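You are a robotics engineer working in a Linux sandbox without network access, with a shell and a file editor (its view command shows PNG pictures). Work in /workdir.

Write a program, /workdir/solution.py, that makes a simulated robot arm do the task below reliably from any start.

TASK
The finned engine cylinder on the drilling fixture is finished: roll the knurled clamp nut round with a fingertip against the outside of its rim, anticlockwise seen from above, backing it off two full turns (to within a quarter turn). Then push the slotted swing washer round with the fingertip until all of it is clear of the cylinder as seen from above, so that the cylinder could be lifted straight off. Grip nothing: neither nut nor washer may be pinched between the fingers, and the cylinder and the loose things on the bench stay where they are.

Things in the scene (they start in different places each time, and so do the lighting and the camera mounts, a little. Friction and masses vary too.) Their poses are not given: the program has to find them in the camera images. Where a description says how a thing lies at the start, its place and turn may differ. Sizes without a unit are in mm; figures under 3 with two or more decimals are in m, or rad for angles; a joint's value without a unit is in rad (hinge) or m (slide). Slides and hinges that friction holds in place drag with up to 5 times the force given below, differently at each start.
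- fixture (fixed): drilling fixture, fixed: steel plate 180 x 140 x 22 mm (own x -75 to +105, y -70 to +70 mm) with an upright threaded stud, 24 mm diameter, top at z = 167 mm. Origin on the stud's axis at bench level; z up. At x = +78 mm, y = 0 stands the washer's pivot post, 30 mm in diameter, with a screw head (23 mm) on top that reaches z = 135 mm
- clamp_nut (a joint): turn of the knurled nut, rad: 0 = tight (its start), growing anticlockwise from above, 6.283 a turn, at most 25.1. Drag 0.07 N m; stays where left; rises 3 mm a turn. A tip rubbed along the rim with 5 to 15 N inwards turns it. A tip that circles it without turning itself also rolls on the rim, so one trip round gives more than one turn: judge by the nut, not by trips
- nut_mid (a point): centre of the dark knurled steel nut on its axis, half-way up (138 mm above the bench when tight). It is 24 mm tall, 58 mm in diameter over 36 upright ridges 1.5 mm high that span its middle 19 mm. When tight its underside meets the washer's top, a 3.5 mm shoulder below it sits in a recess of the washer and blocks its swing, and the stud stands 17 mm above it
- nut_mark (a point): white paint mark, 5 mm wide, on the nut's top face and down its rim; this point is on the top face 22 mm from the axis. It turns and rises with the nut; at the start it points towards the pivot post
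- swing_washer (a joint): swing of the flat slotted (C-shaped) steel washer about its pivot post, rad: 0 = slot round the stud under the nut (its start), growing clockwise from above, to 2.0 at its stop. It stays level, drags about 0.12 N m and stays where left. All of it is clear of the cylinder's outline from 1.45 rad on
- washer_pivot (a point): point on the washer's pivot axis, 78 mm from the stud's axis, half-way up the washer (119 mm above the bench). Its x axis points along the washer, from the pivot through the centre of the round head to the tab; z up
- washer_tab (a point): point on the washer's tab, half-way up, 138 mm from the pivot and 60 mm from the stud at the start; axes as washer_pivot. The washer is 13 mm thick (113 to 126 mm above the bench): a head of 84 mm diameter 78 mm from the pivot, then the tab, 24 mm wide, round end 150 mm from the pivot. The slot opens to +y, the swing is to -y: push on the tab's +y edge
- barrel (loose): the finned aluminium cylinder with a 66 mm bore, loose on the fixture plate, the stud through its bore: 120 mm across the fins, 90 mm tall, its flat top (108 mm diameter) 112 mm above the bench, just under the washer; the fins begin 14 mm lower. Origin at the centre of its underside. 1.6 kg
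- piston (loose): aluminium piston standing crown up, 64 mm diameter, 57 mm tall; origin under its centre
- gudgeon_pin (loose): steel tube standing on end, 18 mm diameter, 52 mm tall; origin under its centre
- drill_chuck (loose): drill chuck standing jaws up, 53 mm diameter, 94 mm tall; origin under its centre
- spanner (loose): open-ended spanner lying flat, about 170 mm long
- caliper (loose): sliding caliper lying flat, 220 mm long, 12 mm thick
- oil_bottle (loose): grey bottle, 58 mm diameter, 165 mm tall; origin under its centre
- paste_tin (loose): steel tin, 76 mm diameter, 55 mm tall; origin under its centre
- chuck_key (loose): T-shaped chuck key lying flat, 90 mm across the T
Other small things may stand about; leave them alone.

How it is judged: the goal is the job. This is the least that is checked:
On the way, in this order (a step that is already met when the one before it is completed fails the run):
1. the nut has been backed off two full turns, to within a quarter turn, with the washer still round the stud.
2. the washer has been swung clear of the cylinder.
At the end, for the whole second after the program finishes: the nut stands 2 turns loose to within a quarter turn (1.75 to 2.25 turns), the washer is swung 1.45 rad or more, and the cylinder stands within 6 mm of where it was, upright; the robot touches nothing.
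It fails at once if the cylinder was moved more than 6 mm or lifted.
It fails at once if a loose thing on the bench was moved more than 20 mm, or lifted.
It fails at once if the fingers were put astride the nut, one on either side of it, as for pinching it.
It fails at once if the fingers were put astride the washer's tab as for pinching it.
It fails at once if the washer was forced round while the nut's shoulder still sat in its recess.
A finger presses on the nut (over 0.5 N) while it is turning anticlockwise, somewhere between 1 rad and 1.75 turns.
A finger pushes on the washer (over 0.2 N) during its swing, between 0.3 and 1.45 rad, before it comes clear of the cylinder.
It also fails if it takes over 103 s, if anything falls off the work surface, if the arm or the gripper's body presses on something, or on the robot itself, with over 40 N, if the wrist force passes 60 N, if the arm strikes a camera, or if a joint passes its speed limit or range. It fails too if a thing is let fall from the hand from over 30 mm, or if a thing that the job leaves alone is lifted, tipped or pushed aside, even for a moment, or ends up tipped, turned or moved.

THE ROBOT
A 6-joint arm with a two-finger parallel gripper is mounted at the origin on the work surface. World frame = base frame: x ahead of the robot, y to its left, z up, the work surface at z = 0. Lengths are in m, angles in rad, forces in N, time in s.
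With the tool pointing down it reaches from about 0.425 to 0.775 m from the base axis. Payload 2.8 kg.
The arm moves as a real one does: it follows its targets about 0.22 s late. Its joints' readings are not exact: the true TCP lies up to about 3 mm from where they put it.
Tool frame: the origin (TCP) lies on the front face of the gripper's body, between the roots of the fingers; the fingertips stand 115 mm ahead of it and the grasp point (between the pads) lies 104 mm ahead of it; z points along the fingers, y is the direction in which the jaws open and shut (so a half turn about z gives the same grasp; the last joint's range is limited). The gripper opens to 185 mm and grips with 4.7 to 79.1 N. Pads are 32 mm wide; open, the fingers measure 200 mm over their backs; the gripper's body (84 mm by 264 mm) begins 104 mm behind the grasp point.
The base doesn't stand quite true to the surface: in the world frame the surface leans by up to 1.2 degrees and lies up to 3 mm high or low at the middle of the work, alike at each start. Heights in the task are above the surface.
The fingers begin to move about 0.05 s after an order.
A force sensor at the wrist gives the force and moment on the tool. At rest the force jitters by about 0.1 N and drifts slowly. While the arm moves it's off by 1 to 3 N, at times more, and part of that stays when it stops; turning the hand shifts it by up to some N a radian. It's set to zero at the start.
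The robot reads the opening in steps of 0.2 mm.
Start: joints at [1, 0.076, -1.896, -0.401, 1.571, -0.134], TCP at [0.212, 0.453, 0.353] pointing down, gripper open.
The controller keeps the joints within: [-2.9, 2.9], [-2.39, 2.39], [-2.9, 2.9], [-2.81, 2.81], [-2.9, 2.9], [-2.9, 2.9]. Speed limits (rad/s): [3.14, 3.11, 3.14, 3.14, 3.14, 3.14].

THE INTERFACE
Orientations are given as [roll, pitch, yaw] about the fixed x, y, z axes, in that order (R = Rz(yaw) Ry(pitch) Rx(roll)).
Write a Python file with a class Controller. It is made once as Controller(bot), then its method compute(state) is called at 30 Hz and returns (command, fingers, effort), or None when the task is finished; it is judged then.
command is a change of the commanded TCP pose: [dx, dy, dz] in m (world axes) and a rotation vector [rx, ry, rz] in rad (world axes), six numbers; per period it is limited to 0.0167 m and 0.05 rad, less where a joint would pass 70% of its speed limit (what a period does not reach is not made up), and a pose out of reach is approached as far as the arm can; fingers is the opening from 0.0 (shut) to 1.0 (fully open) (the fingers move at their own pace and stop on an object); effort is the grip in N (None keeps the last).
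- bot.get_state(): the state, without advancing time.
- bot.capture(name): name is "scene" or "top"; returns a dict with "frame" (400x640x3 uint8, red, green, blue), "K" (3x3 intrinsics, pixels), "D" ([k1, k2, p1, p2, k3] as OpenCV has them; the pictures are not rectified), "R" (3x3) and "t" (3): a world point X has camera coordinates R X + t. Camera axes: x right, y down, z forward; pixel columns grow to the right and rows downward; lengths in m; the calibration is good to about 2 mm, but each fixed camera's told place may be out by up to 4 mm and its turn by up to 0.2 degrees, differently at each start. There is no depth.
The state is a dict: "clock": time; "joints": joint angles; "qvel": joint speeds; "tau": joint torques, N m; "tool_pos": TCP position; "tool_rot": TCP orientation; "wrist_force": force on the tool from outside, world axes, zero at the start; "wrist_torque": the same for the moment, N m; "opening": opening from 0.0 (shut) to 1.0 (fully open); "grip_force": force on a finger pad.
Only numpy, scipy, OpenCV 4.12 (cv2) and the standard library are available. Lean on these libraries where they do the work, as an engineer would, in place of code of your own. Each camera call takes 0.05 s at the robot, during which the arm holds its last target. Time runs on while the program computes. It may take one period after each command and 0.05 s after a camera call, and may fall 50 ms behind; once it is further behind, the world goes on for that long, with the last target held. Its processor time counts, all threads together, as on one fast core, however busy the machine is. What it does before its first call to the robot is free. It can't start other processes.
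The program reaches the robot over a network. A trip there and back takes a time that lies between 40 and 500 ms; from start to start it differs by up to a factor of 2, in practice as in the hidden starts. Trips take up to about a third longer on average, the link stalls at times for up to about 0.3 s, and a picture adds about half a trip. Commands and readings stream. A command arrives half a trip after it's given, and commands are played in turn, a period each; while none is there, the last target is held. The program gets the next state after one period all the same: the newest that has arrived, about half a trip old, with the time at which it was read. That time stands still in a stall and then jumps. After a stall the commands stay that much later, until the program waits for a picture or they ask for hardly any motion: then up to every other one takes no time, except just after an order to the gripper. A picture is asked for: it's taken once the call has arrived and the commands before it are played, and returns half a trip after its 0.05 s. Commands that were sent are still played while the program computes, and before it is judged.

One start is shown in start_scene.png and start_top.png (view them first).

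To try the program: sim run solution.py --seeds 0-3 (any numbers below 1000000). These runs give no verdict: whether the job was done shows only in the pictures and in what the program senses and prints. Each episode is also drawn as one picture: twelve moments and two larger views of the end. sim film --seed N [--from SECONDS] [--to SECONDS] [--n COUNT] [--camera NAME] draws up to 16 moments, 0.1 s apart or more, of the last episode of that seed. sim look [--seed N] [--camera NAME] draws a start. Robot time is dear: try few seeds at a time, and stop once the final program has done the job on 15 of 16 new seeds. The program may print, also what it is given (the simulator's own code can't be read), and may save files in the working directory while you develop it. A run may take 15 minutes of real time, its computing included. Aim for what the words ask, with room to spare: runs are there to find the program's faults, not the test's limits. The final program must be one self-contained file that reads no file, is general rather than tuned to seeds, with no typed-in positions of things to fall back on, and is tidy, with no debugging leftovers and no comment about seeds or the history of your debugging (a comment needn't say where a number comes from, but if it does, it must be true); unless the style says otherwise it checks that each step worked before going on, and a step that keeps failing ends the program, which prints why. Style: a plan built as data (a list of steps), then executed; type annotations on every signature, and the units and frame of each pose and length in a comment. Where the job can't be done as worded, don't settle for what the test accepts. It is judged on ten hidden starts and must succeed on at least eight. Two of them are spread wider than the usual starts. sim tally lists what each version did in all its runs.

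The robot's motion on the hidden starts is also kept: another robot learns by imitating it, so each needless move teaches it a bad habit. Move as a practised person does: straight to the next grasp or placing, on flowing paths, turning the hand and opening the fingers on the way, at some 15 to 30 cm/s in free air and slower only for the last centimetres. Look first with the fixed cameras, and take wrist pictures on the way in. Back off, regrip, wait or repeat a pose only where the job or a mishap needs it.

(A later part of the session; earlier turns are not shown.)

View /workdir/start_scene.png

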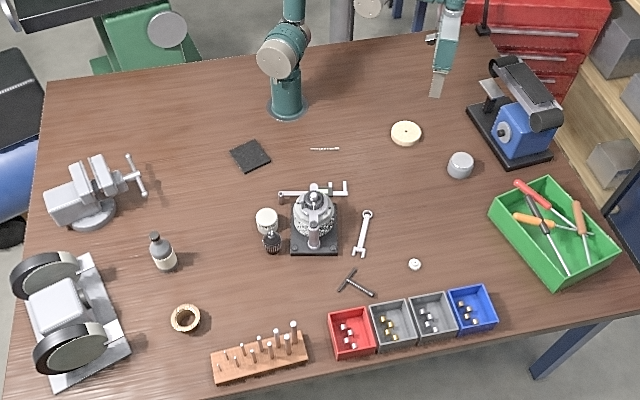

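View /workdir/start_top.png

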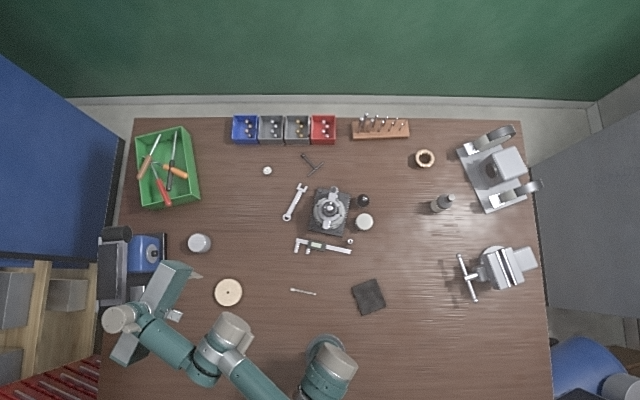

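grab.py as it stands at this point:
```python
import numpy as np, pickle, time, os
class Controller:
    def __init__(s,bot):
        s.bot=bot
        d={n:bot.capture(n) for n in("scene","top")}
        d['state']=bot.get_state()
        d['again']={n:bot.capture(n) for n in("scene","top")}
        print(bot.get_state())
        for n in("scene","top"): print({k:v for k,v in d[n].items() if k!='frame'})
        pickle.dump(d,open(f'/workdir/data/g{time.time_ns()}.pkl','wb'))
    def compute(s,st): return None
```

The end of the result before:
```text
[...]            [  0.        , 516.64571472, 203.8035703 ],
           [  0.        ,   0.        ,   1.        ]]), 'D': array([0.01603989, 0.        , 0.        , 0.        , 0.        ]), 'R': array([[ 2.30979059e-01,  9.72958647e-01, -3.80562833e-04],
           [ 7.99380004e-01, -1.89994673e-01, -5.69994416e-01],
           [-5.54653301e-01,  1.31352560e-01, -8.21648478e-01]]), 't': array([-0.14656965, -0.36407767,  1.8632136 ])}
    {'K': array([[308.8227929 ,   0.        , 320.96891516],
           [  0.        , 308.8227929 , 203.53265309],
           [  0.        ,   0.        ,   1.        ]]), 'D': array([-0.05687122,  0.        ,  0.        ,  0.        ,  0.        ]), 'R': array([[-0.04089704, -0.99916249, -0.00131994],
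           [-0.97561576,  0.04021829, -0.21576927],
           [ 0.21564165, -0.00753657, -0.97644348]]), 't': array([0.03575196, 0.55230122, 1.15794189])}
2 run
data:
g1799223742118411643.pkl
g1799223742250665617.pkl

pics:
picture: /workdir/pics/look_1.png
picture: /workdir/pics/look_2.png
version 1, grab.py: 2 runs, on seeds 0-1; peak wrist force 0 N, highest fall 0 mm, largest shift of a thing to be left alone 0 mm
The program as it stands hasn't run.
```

```bash
cd /workdir; ls -R . | head -40; cat > crop.py <<'E'
import pickle,glob,cv2,numpy as np,sys
rows=[]
for f in sorted(glob.glob('data/g*.pkl')):
    d=pickle.load(open(f,'rb'));r=[]
    for n,h in(('scene',70),('top',50)):
        c=d[n];p=c['K']@(c['R']@np.array([.58,0,.1])+c['t']);p=(p[:2]/p[2]).astype(int)
        print(n,-c['R'].T@c['t'],np.abs(c['frame'].astype(float)-d['again'][n]['frame']).mean())
        r.append(cv2.resize(c['frame'][p[1]-h:p[1]+h,p[0]-h:p[0]+h,::-1],(700,700),interpolation=cv2.INTER_CUBIC))
    rows.append(np.hstack(r))
cv2.imwrite('c.png',np.vstack(rows))
E
python3 crop.py
```

View /workdir/c.png

View /workdir/pics/look_1.png

```text
.:
data
grab.py
pics
start_scene.png
start_top.png

./data:
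g1799223742118411643.pkl
g1799223742250665617.pkl

./pics:
look_1.png
look_2.png
scene [ 1.35582837 -0.14684399  1.3580737 ] 2.5170625
top [0.30662583 0.01259993 1.22671352] 2.2452955729166666
scene [ 1.3583285  -0.17130449  1.3233286 ] 2.7441653645833335
top [0.29059542 0.02223632 1.24988164] 2.20149609375
```

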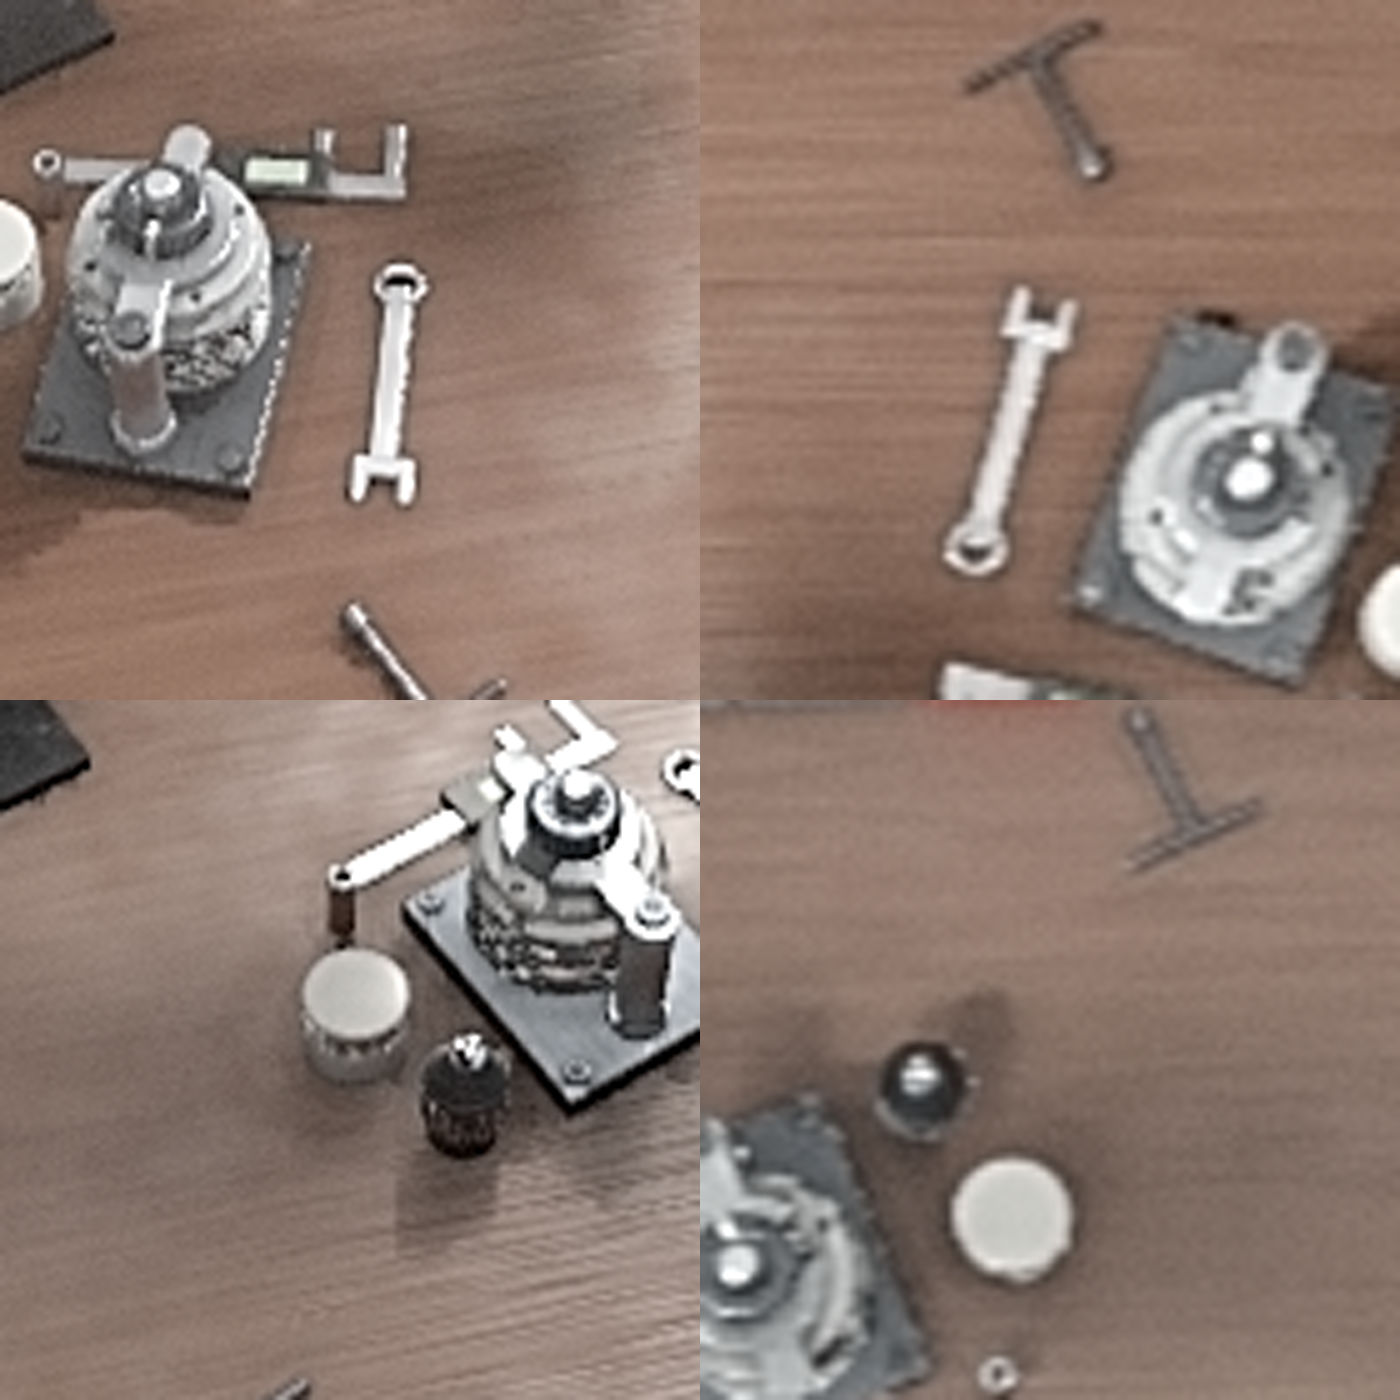

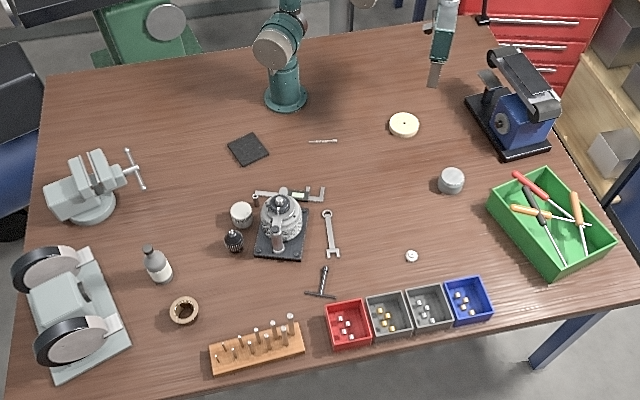

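```bash
cd /workdir; cat > grab.py <<'E'
import numpy as np, pickle, time, os
class Controller:
    def __init__(s,bot):
        d={n:bot.capture(n) for n in("scene","top")}
        print(time.time_ns(), bot.get_state()['clock'])
        pickle.dump(d,open(f'/workdir/data/g{time.time_ns()}.pkl','wb'))
    def compute(s,st): return None
E
sim run grab.py --seeds 2-15 | grep -v peaks; cat > crop.py <<'E'
import pickle,glob,cv2,numpy as np,sys
for n,h in(('scene',90),('top',70)):
  r=[]
  for f in sorted(glob.glob('data/g*.pkl')):
    d=pickle.load(open(f,'rb'))
    c=d[n];p=c['K']@(c['R']@np.array([.58,-0.04,.1])+c['t']);p=(p[:2]/p[2]).astype(int)
    r.append(cv2.resize(c['frame'][p[1]-h:p[1]+h,p[0]-h:p[0]+h,::-1],(400,400),interpolation=cv2.INTER_CUBIC))
  cv2.imwrite(f'c_{n}.png',np.vstack([np.hstack(r[i:i+4]) for i in range(0,16,4)]))
E
python3 crop.py
```

View /workdir/c_scene.png

View /workdir/c_top.png

```text
seed 2: ran (1.76 s)
  printed:
    1799223811560669952 0.4
seed 3: ran (1.9 s)
  printed:
    1799223813411883266 0.5167
seed 4: ran (1.86 s)
  printed:
    1799223813423554544 0.4833
seed 5: ran (2.02 s)
  printed:
    1799223813373416998 0.625
seed 6: ran (1.77 s)
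  printed:
    1799223817318501330 0.4167
seed 7: ran (1.77 s)
  printed:
    1799223818780273516 0.4083
seed 8: ran (1.83 s)
  printed:
    1799223819505313974 0.4667
seed 9: ran (1.77 s)
  printed:
    1799223818908799808 0.4167
seed 10: ran (1.77 s)
  printed:
    1799223822673818730 0.4167
seed 11: ran (1.84 s)
  printed:
    1799223824125214179 0.4667
seed 12: ran (1.9 s)
  printed:
    1799223824614927699 0.5167
seed 13: ran (1.98 s)
  printed:
    1799223825512014451 0.5917
seed 14: ran (1.95 s)
  printed:
    1799223828068827249 0.5583
seed 15: ran (1.75 s)
  printed:
    1799223829048693500 0.3917
14 run
```

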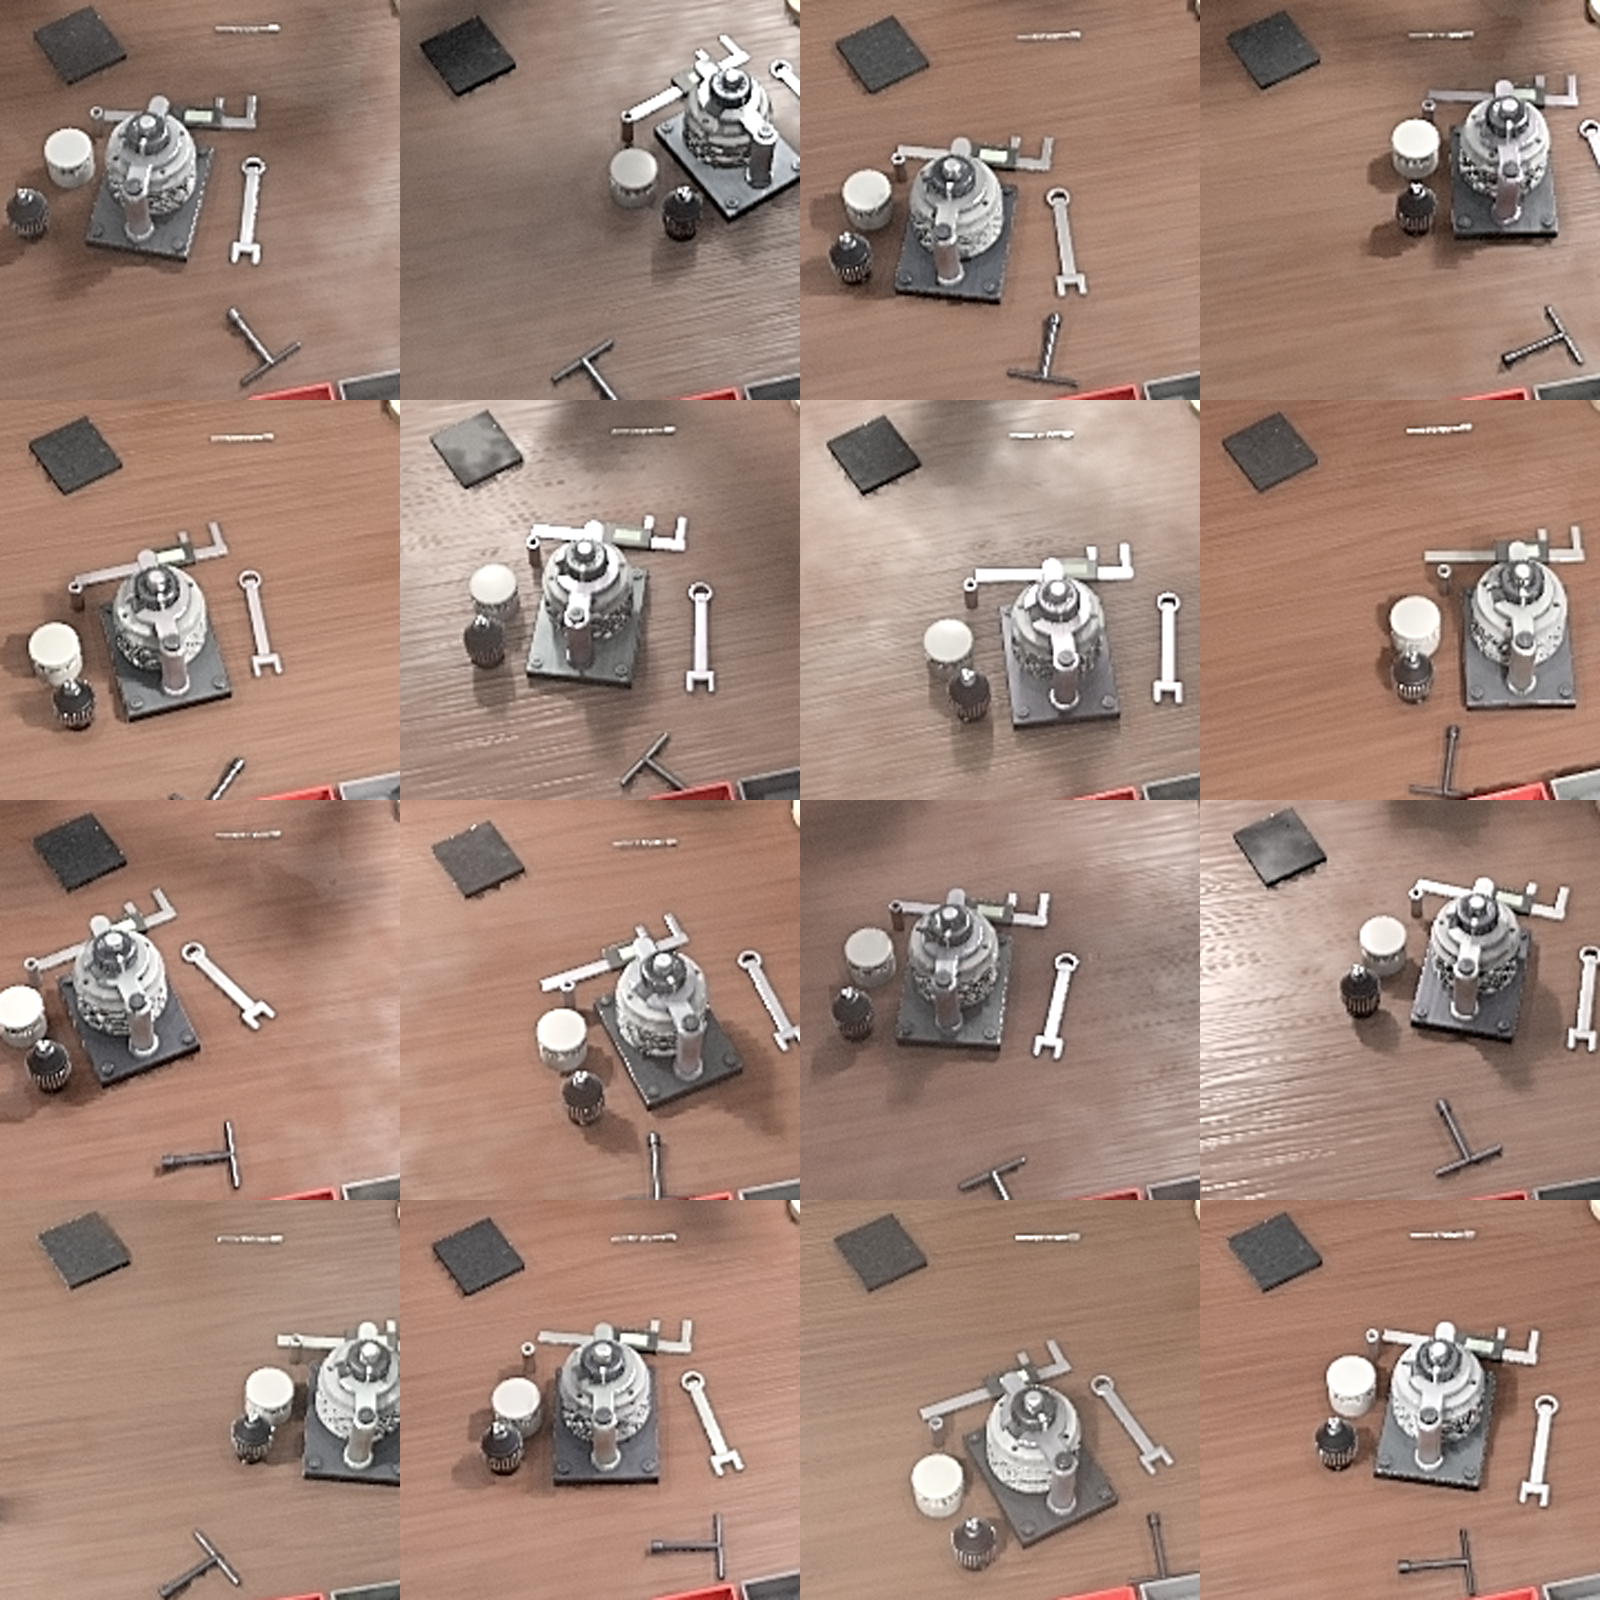

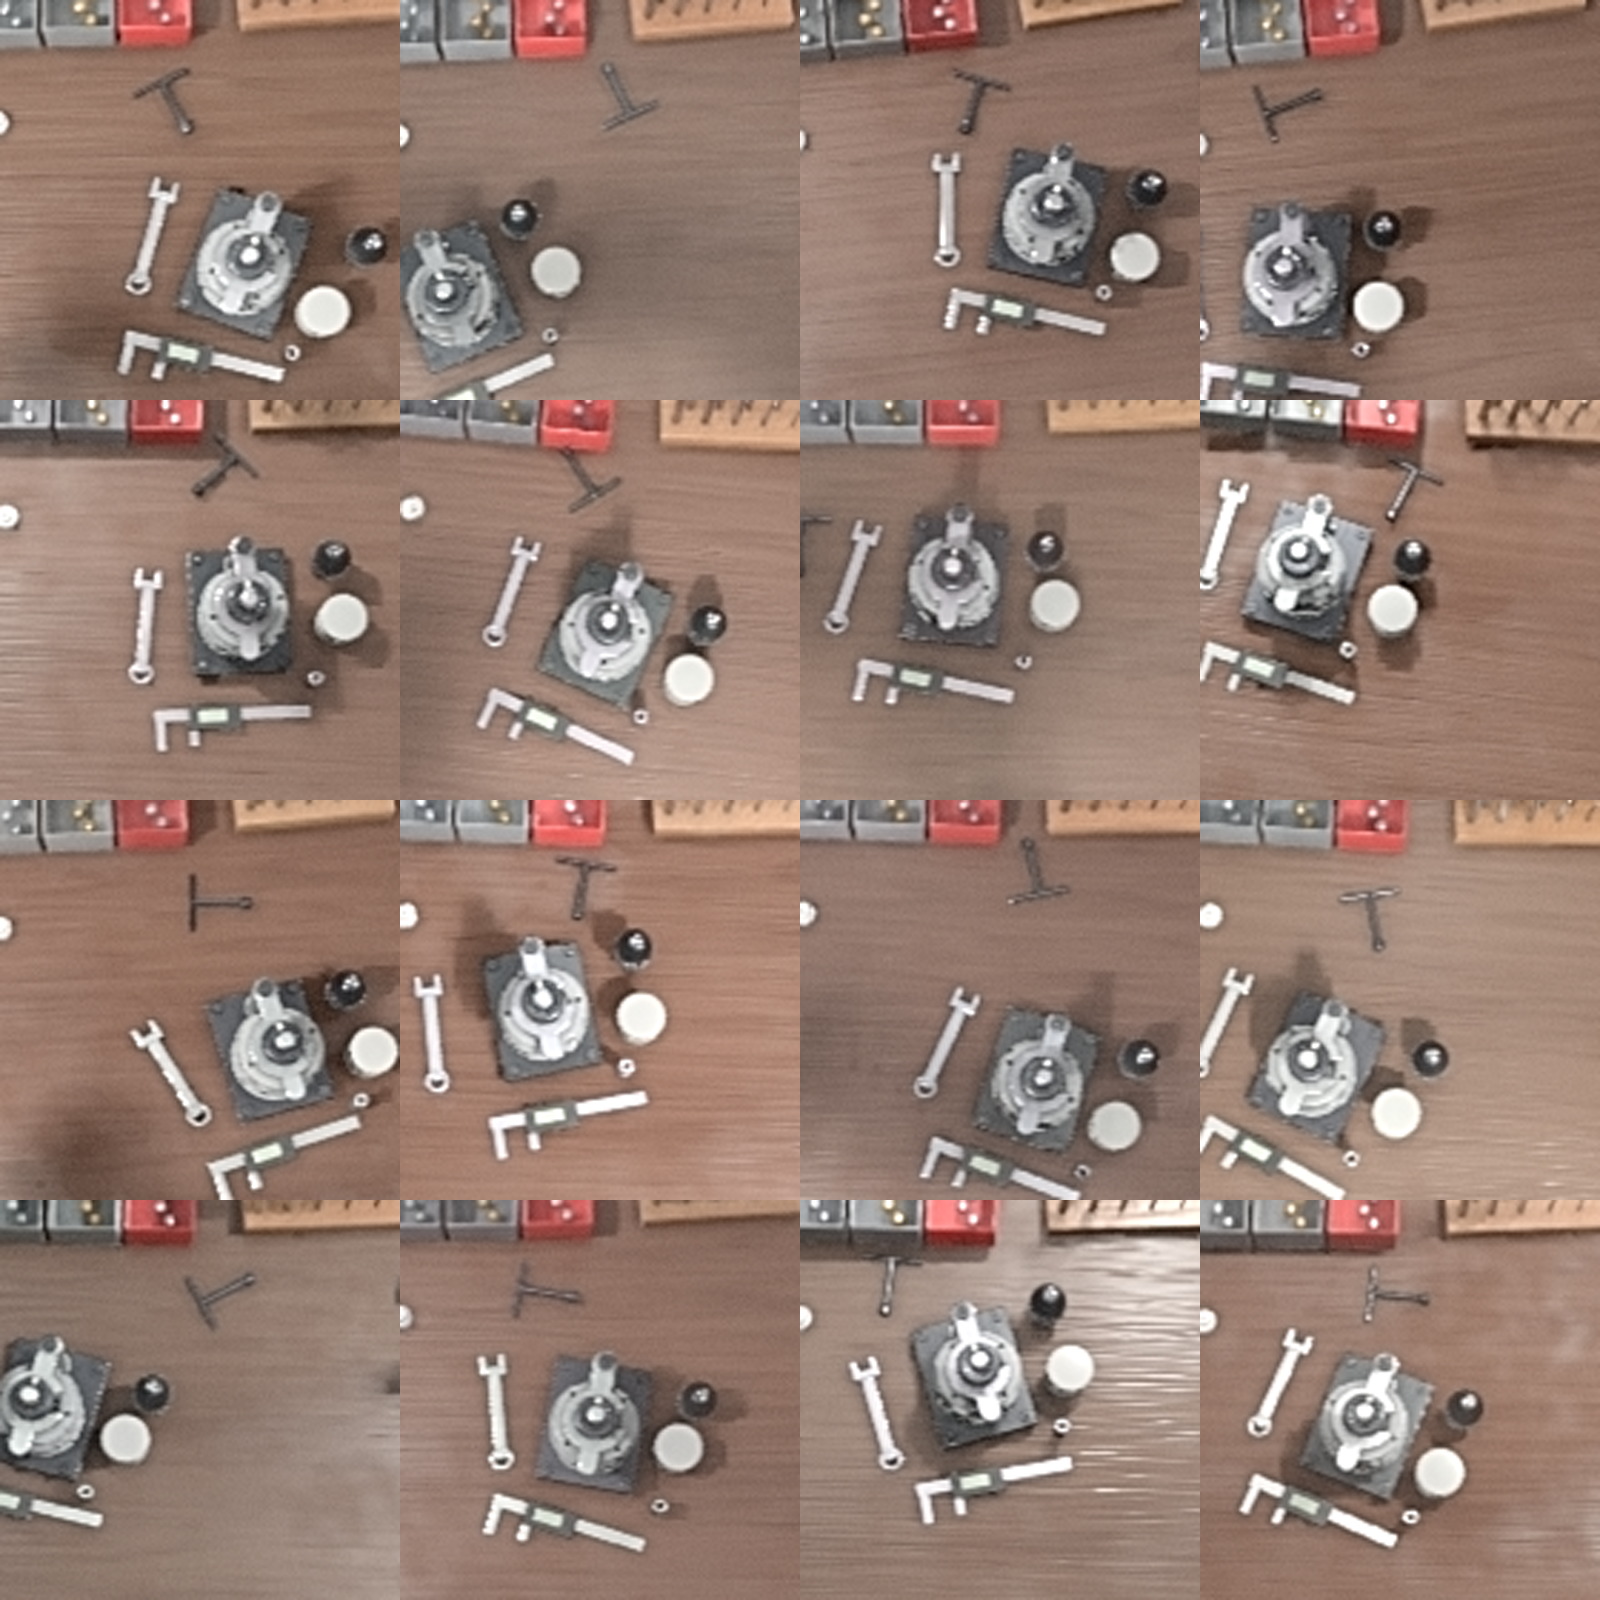

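```bash
cd /workdir; cat > vis.py <<'E'
from __future__ import annotations
from dataclasses import dataclass
import cv2, numpy as np
from scipy.optimize import minimize
from scipy.ndimage import map_coordinates
cv2.setNumThreads(1)
Array=np.ndarray
def rot2(a): return np.array([[np.cos(a),-np.sin(a)],[np.sin(a),np.cos(a)]])
def disc(x,r,n=24):
    a=np.linspace(0,2*np.pi,n,endpoint=False); return np.c_[x+r*np.cos(a),r*np.sin(a)]
def box(x0,x1,h): return np.array([[x0,-h],[x1,-h],[x1,h],[x0,h]])
class View:
    def __init__(s,shot):
        s.img=shot['frame'].astype(np.float32); s.K,s.D,s.R,s.t=(np.asarray(shot[k],float) for k in 'KDRt')
        s.eye=-s.R.T@s.t
    def project(s,P):
        c=P@s.R.T+s.t; u=c[...,:2]/c[...,2:]
        r2=(u**2).sum(-1,keepdims=True)
        u=u*(1+r2*(s.D[0]+r2*(s.D[1]+r2*s.D[4])))
        return u@s.K[:2,:2].T+s.K[:2,2]
    def sample(s,P):
        uv=s.project(P).astype(np.float32)
        return cv2.remap(s.img,uv[...,0],uv[...,1],cv2.INTER_LINEAR)
# outline, z0, z1, shade
def parts(swing=0.):
    sw=lambda o:(o-[.078,0])@rot2(-swing).T+[.078,0]
    return [(box(-.075,.105,.07),0,.022,.3,1),(disc(0,.06),.022,.098,.75,2),(disc(0,.054),.098,.112,.8,3),(disc(.078,.015),.022,.113,.6,4),
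    (sw(disc(0,.042)),.113,.126,.8,5),(sw(np.r_[disc(-.06,.012),disc(0,.012)]),.113,.126,.8,5),(sw(np.r_[disc(.078,.015),disc(0,.015)]),.113,.126,.8,5),
    (disc(.078,.0115),.126,.135,.45,6),(disc(0,.029),.126,.150,.35,7),(disc(0,.012),.15,.167,1.,8)]
PARTS=parts()
def place(o,z,pose):
    return np.c_[o@rot2(pose[3]).T+pose[:2],np.full(len(o),z+pose[2])]
def draw(v,pose,corner,size,S,P=PARTS):
    lab=np.zeros((size*S,size*S),np.uint8)
    for o,z0,z1,_,k in P:
        uv=((v.project(np.r_[place(o,z0,pose),place(o,z1,pose)])-corner+.5)*S-.5)*16
        uv=uv.round().astype(np.int32)
        cv2.fillConvexPoly(lab,cv2.convexHull(uv),2*k-1,cv2.LINE_8,4)
        cv2.fillConvexPoly(lab,cv2.convexHull(uv[len(o):]),2*k,cv2.LINE_8,4)
    return lab
def feat(img):
    g=img.mean(-1); return np.dstack([np.sqrt(g)*12, 400*(img[...,0]-img[...,2])/(g+20)]).astype(np.float32)
def coarse(v):
    step=.004; xs=np.arange(.25,.95,step); ys=np.arange(-.5,.5,step)
    X,Y=np.meshgrid(xs,ys,indexing='ij'); F=feat(v.img)
    g=F[...,0]
    mid=np.array([.6,0,0.])
    size=int(v.K[0,0]*.26/np.linalg.norm(v.eye-mid))
    c0=v.project(mid+[0,0,.1]); corner=np.round(c0-size/2)
    shade=np.full(256,.5,np.float32)
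    for *_,s,k in PARTS: shade[2*k-1:2*k+1]=s
    best=(-9,)
    for yaw in np.arange(-np.pi,np.pi,np.pi/18):
        lab=draw(v,np.r_[mid,yaw],corner,size,2)
        T=cv2.resize(shade[lab],(size,size),interpolation=cv2.INTER_AREA)
        W=cv2.resize((lab==0).astype(np.float32),(size,size),interpolation=cv2.INTER_AREA)
        sc=cv2.matchTemplate(g,T,cv2.TM_CCOEFF_NORMED)+cv2.matchTemplate(F[...,1].copy(),W,cv2.TM_CCOEFF_NORMED)
        uv=(v.project(np.dstack([X,Y,X*0+.1]))-(c0-corner)).astype(np.float32)
        s=cv2.remap(sc,uv[...,0],uv[...,1],cv2.INTER_LINEAR)
        i=np.unravel_index(s.argmax(),s.shape)
        if s[i]>best[0]: best=(s[i],np.array([X[i],Y[i],0,yaw]))
    return best
def fine(v,pose):
    S=3
    size=int(v.K[0,0]*.29/np.linalg.norm(v.eye-pose[:3]))
    corner=np.round(v.project(place(np.array([[.015,0]]),.06,pose))[0]-size/2).astype(int)
    F=feat(v.img)[corner[1]:corner[1]+size,corner[0]:corner[0]+size]
    F=cv2.resize(F,None,fx=S,fy=S,interpolation=cv2.INTER_LINEAR)
    m=cv2.dilate((draw(v,pose,corner,size,S)>0).astype(np.uint8),np.ones((8*S+1,8*S+1),np.uint8))>0
    f=F[m].astype(float).T.copy()
    tot=f.var(1).sum()*f.shape[1]; f-=f.mean(1,keepdims=True)
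    unit=np.array([[.001,0,0,0],[0,.001,0,0],[0,0,0,.015]])
    def cost(p):
        l=draw(v,pose+p@unit,corner,size,S)[m]
        n=np.bincount(l)+1e-9
        return 1-sum((np.bincount(l,c)**2/n).sum() for c in f)/tot
    r=minimize(cost,np.zeros(3),method='Nelder-Mead',options=dict(initial_simplex=np.r_[np.zeros((1,3)),5*np.eye(3)],xatol=.2,fatol=1e-3,maxfev=120))
    return pose+r.x@unit,1-r.fun,r.nfev
def locate(top,scene):
    s,p=coarse(top); a,qa,na=fine(top,p); b,qb,nb=fine(scene,a)
    A=np.zeros((3,3));B=np.zeros(3)
    for v,q in((top,a),(scene,b)):
        d=q[:3]+[0,0,.12]-v.eye; d/=np.linalg.norm(d); M=np.eye(3)-np.outer(d,d); A+=M;B+=M@v.eye
    X=np.linalg.solve(A,B)-[0,0,.12]
    return dict(s=s,p=p,a=a,b=b,q=(qa,qb),n=(na,nb),X=X)
if __name__=='__main__':
    import glob,pickle,time
    np.set_printoptions(precision=4,suppress=True,linewidth=200)
    ims={'top':[],'scene':[]}
    for f in sorted(glob.glob('data/g*.pkl')):
        d=pickle.load(open(f,'rb')); t=time.process_time(); V={n:View(d[n]) for n in ims}
        r=locate(V['top'],V['scene']); print('%.2f %.2f'%(time.process_time()-t,r['s']),r['p'],r['a'],r['b']-r['a'],np.array(r['q']),r['X'])
        for n,k in(('top','a'),('scene','b')):
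            v=V[n];size=64 if n=='top' else 100; S=400//size+1
            c=np.round(v.project(r[k][:3]+[.015,0,.07])-size/2).astype(int)
            im=cv2.resize(d[n]['frame'][c[1]:c[1]+size,c[0]:c[0]+size,::-1],None,fx=S,fy=S,interpolation=cv2.INTER_CUBIC)
            l=draw(v,r[k],c,size,S); e=(l!=np.roll(l,1,0))|(l!=np.roll(l,1,1)); im[e]=(0,255,0); ims[n].append(im)
    for n,r in ims.items(): cv2.imwrite(f'c_{n}.png',np.vstack([np.hstack(r[i:i+4]) for i in range(0,16,4)]))
E
python3 vis.py
```

View /workdir/c_scene.png

View /workdir/c_top.png

```text
0.59 1.29 [ 0.502  -0.096   0.     -0.3491] [ 0.4991 -0.0949  0.     -0.3903] [-0.0133  0.0018  0.     -0.0034] [0.8697 0.795 ] [ 0.4964 -0.0935  0.0151]
0.51 1.14 [0.466  0.164  0.     0.3491] [0.4628 0.1654 0.     0.3591] [ 0.0061 -0.0072  0.     -0.0046] [0.8281 0.6253] [ 0.4634  0.1633 -0.0077]
0.52 1.41 [ 0.562  -0.1     0.     -0.3491] [ 0.5592 -0.1044  0.     -0.3277] [-0.0062  0.0067  0.      0.002 ] [0.8356 0.7652] [ 0.5578 -0.1007  0.0081]
0.44 1.31 [ 0.506   0.12    0.     -0.1745] [ 0.5016  0.1194  0.     -0.1823] [ 0.0001 -0.0034  0.      0.0012] [0.8048 0.6605] [ 0.5014  0.1178 -0.0007]
0.49 1.43 [ 0.574 -0.096  0.    -0.   ] [ 0.5744 -0.0964  0.      0.0782] [-0.      0.0005  0.     -0.0237] [0.8221 0.7307] [ 0.5744 -0.0962  0.0001]
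0.53 1.38 [ 0.546  -0.048   0.     -0.3491] [ 0.5444 -0.0489  0.     -0.3325] [-0.0082 -0.0024  0.      0.002 ] [0.8536 0.6526] [ 0.5423 -0.0502  0.0086]
0.48 1.54 [ 0.618   0.024   0.     -0.1745] [ 0.6136  0.0244  0.     -0.0948] [ 0.0037  0.001   0.     -0.0033] [0.8759 0.6353] [ 0.6148  0.0252 -0.0041]
0.49 1.10 [0.642  0.092  0.     2.9671] [0.6478 0.0947 0.     2.9329] [-0.0159  0.0062  0.     -0.005 ] [0.7557 0.702 ] [0.6424 0.0952 0.0179]
0.51 1.29 [ 0.514  -0.136   0.      0.1745] [ 0.513  -0.1395  0.      0.2244] [-0.0058  0.0027  0.     -0.0025] [0.8668 0.7761] [ 0.5118 -0.1376  0.0068]
0.45 1.49 [0.574  0.04   0.     0.1745] [0.5711 0.0378 0.     0.235 ] [ 0.0065  0.0006  0.     -0.007 ] [0.8782 0.7292] [ 0.5728  0.0386 -0.0069]
0.51 1.22 [ 0.474  -0.092   0.     -0.3491] [ 0.4717 -0.0922  0.     -0.2875] [0.004  0.0058 0.     0.0011] [0.8675 0.6908] [ 0.4727 -0.0893 -0.0034]
0.48 1.30 [ 0.486   0.076   0.     -0.3491] [ 0.4863  0.0762  0.     -0.3726] [ 0.0018 -0.0014  0.      0.0012] [0.8471 0.6716] [ 0.4866  0.0758 -0.0022]
0.53 1.27 [ 0.574   0.176   0.     -0.3491] [ 0.5732  0.1783  0.     -0.2623] [ 0.0066 -0.0031  0.      0.0061] [0.7535 0.6696] [ 0.5749  0.1783 -0.0079]
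0.48 1.40 [ 0.554  -0.028   0.     -0.1745] [ 0.552  -0.0279  0.     -0.1901] [-0.0052 -0.0019  0.     -0.0146] [0.8421 0.7445] [ 0.5507 -0.029   0.0055]
0.48 1.23 [ 0.626  -0.008   0.      0.3491] [ 0.6239 -0.0083  0.      0.2924] [-0.001   0.001   0.     -0.0113] [0.7375 0.7781] [ 0.6236 -0.0078  0.0013]
0.49 1.20 [ 0.554   0.012   0.     -0.3491] [ 0.5538  0.0123  0.     -0.3704] [0.0025 0.0018 0.     0.0007] [0.85   0.7419] [ 0.5545  0.0134 -0.0023]
```

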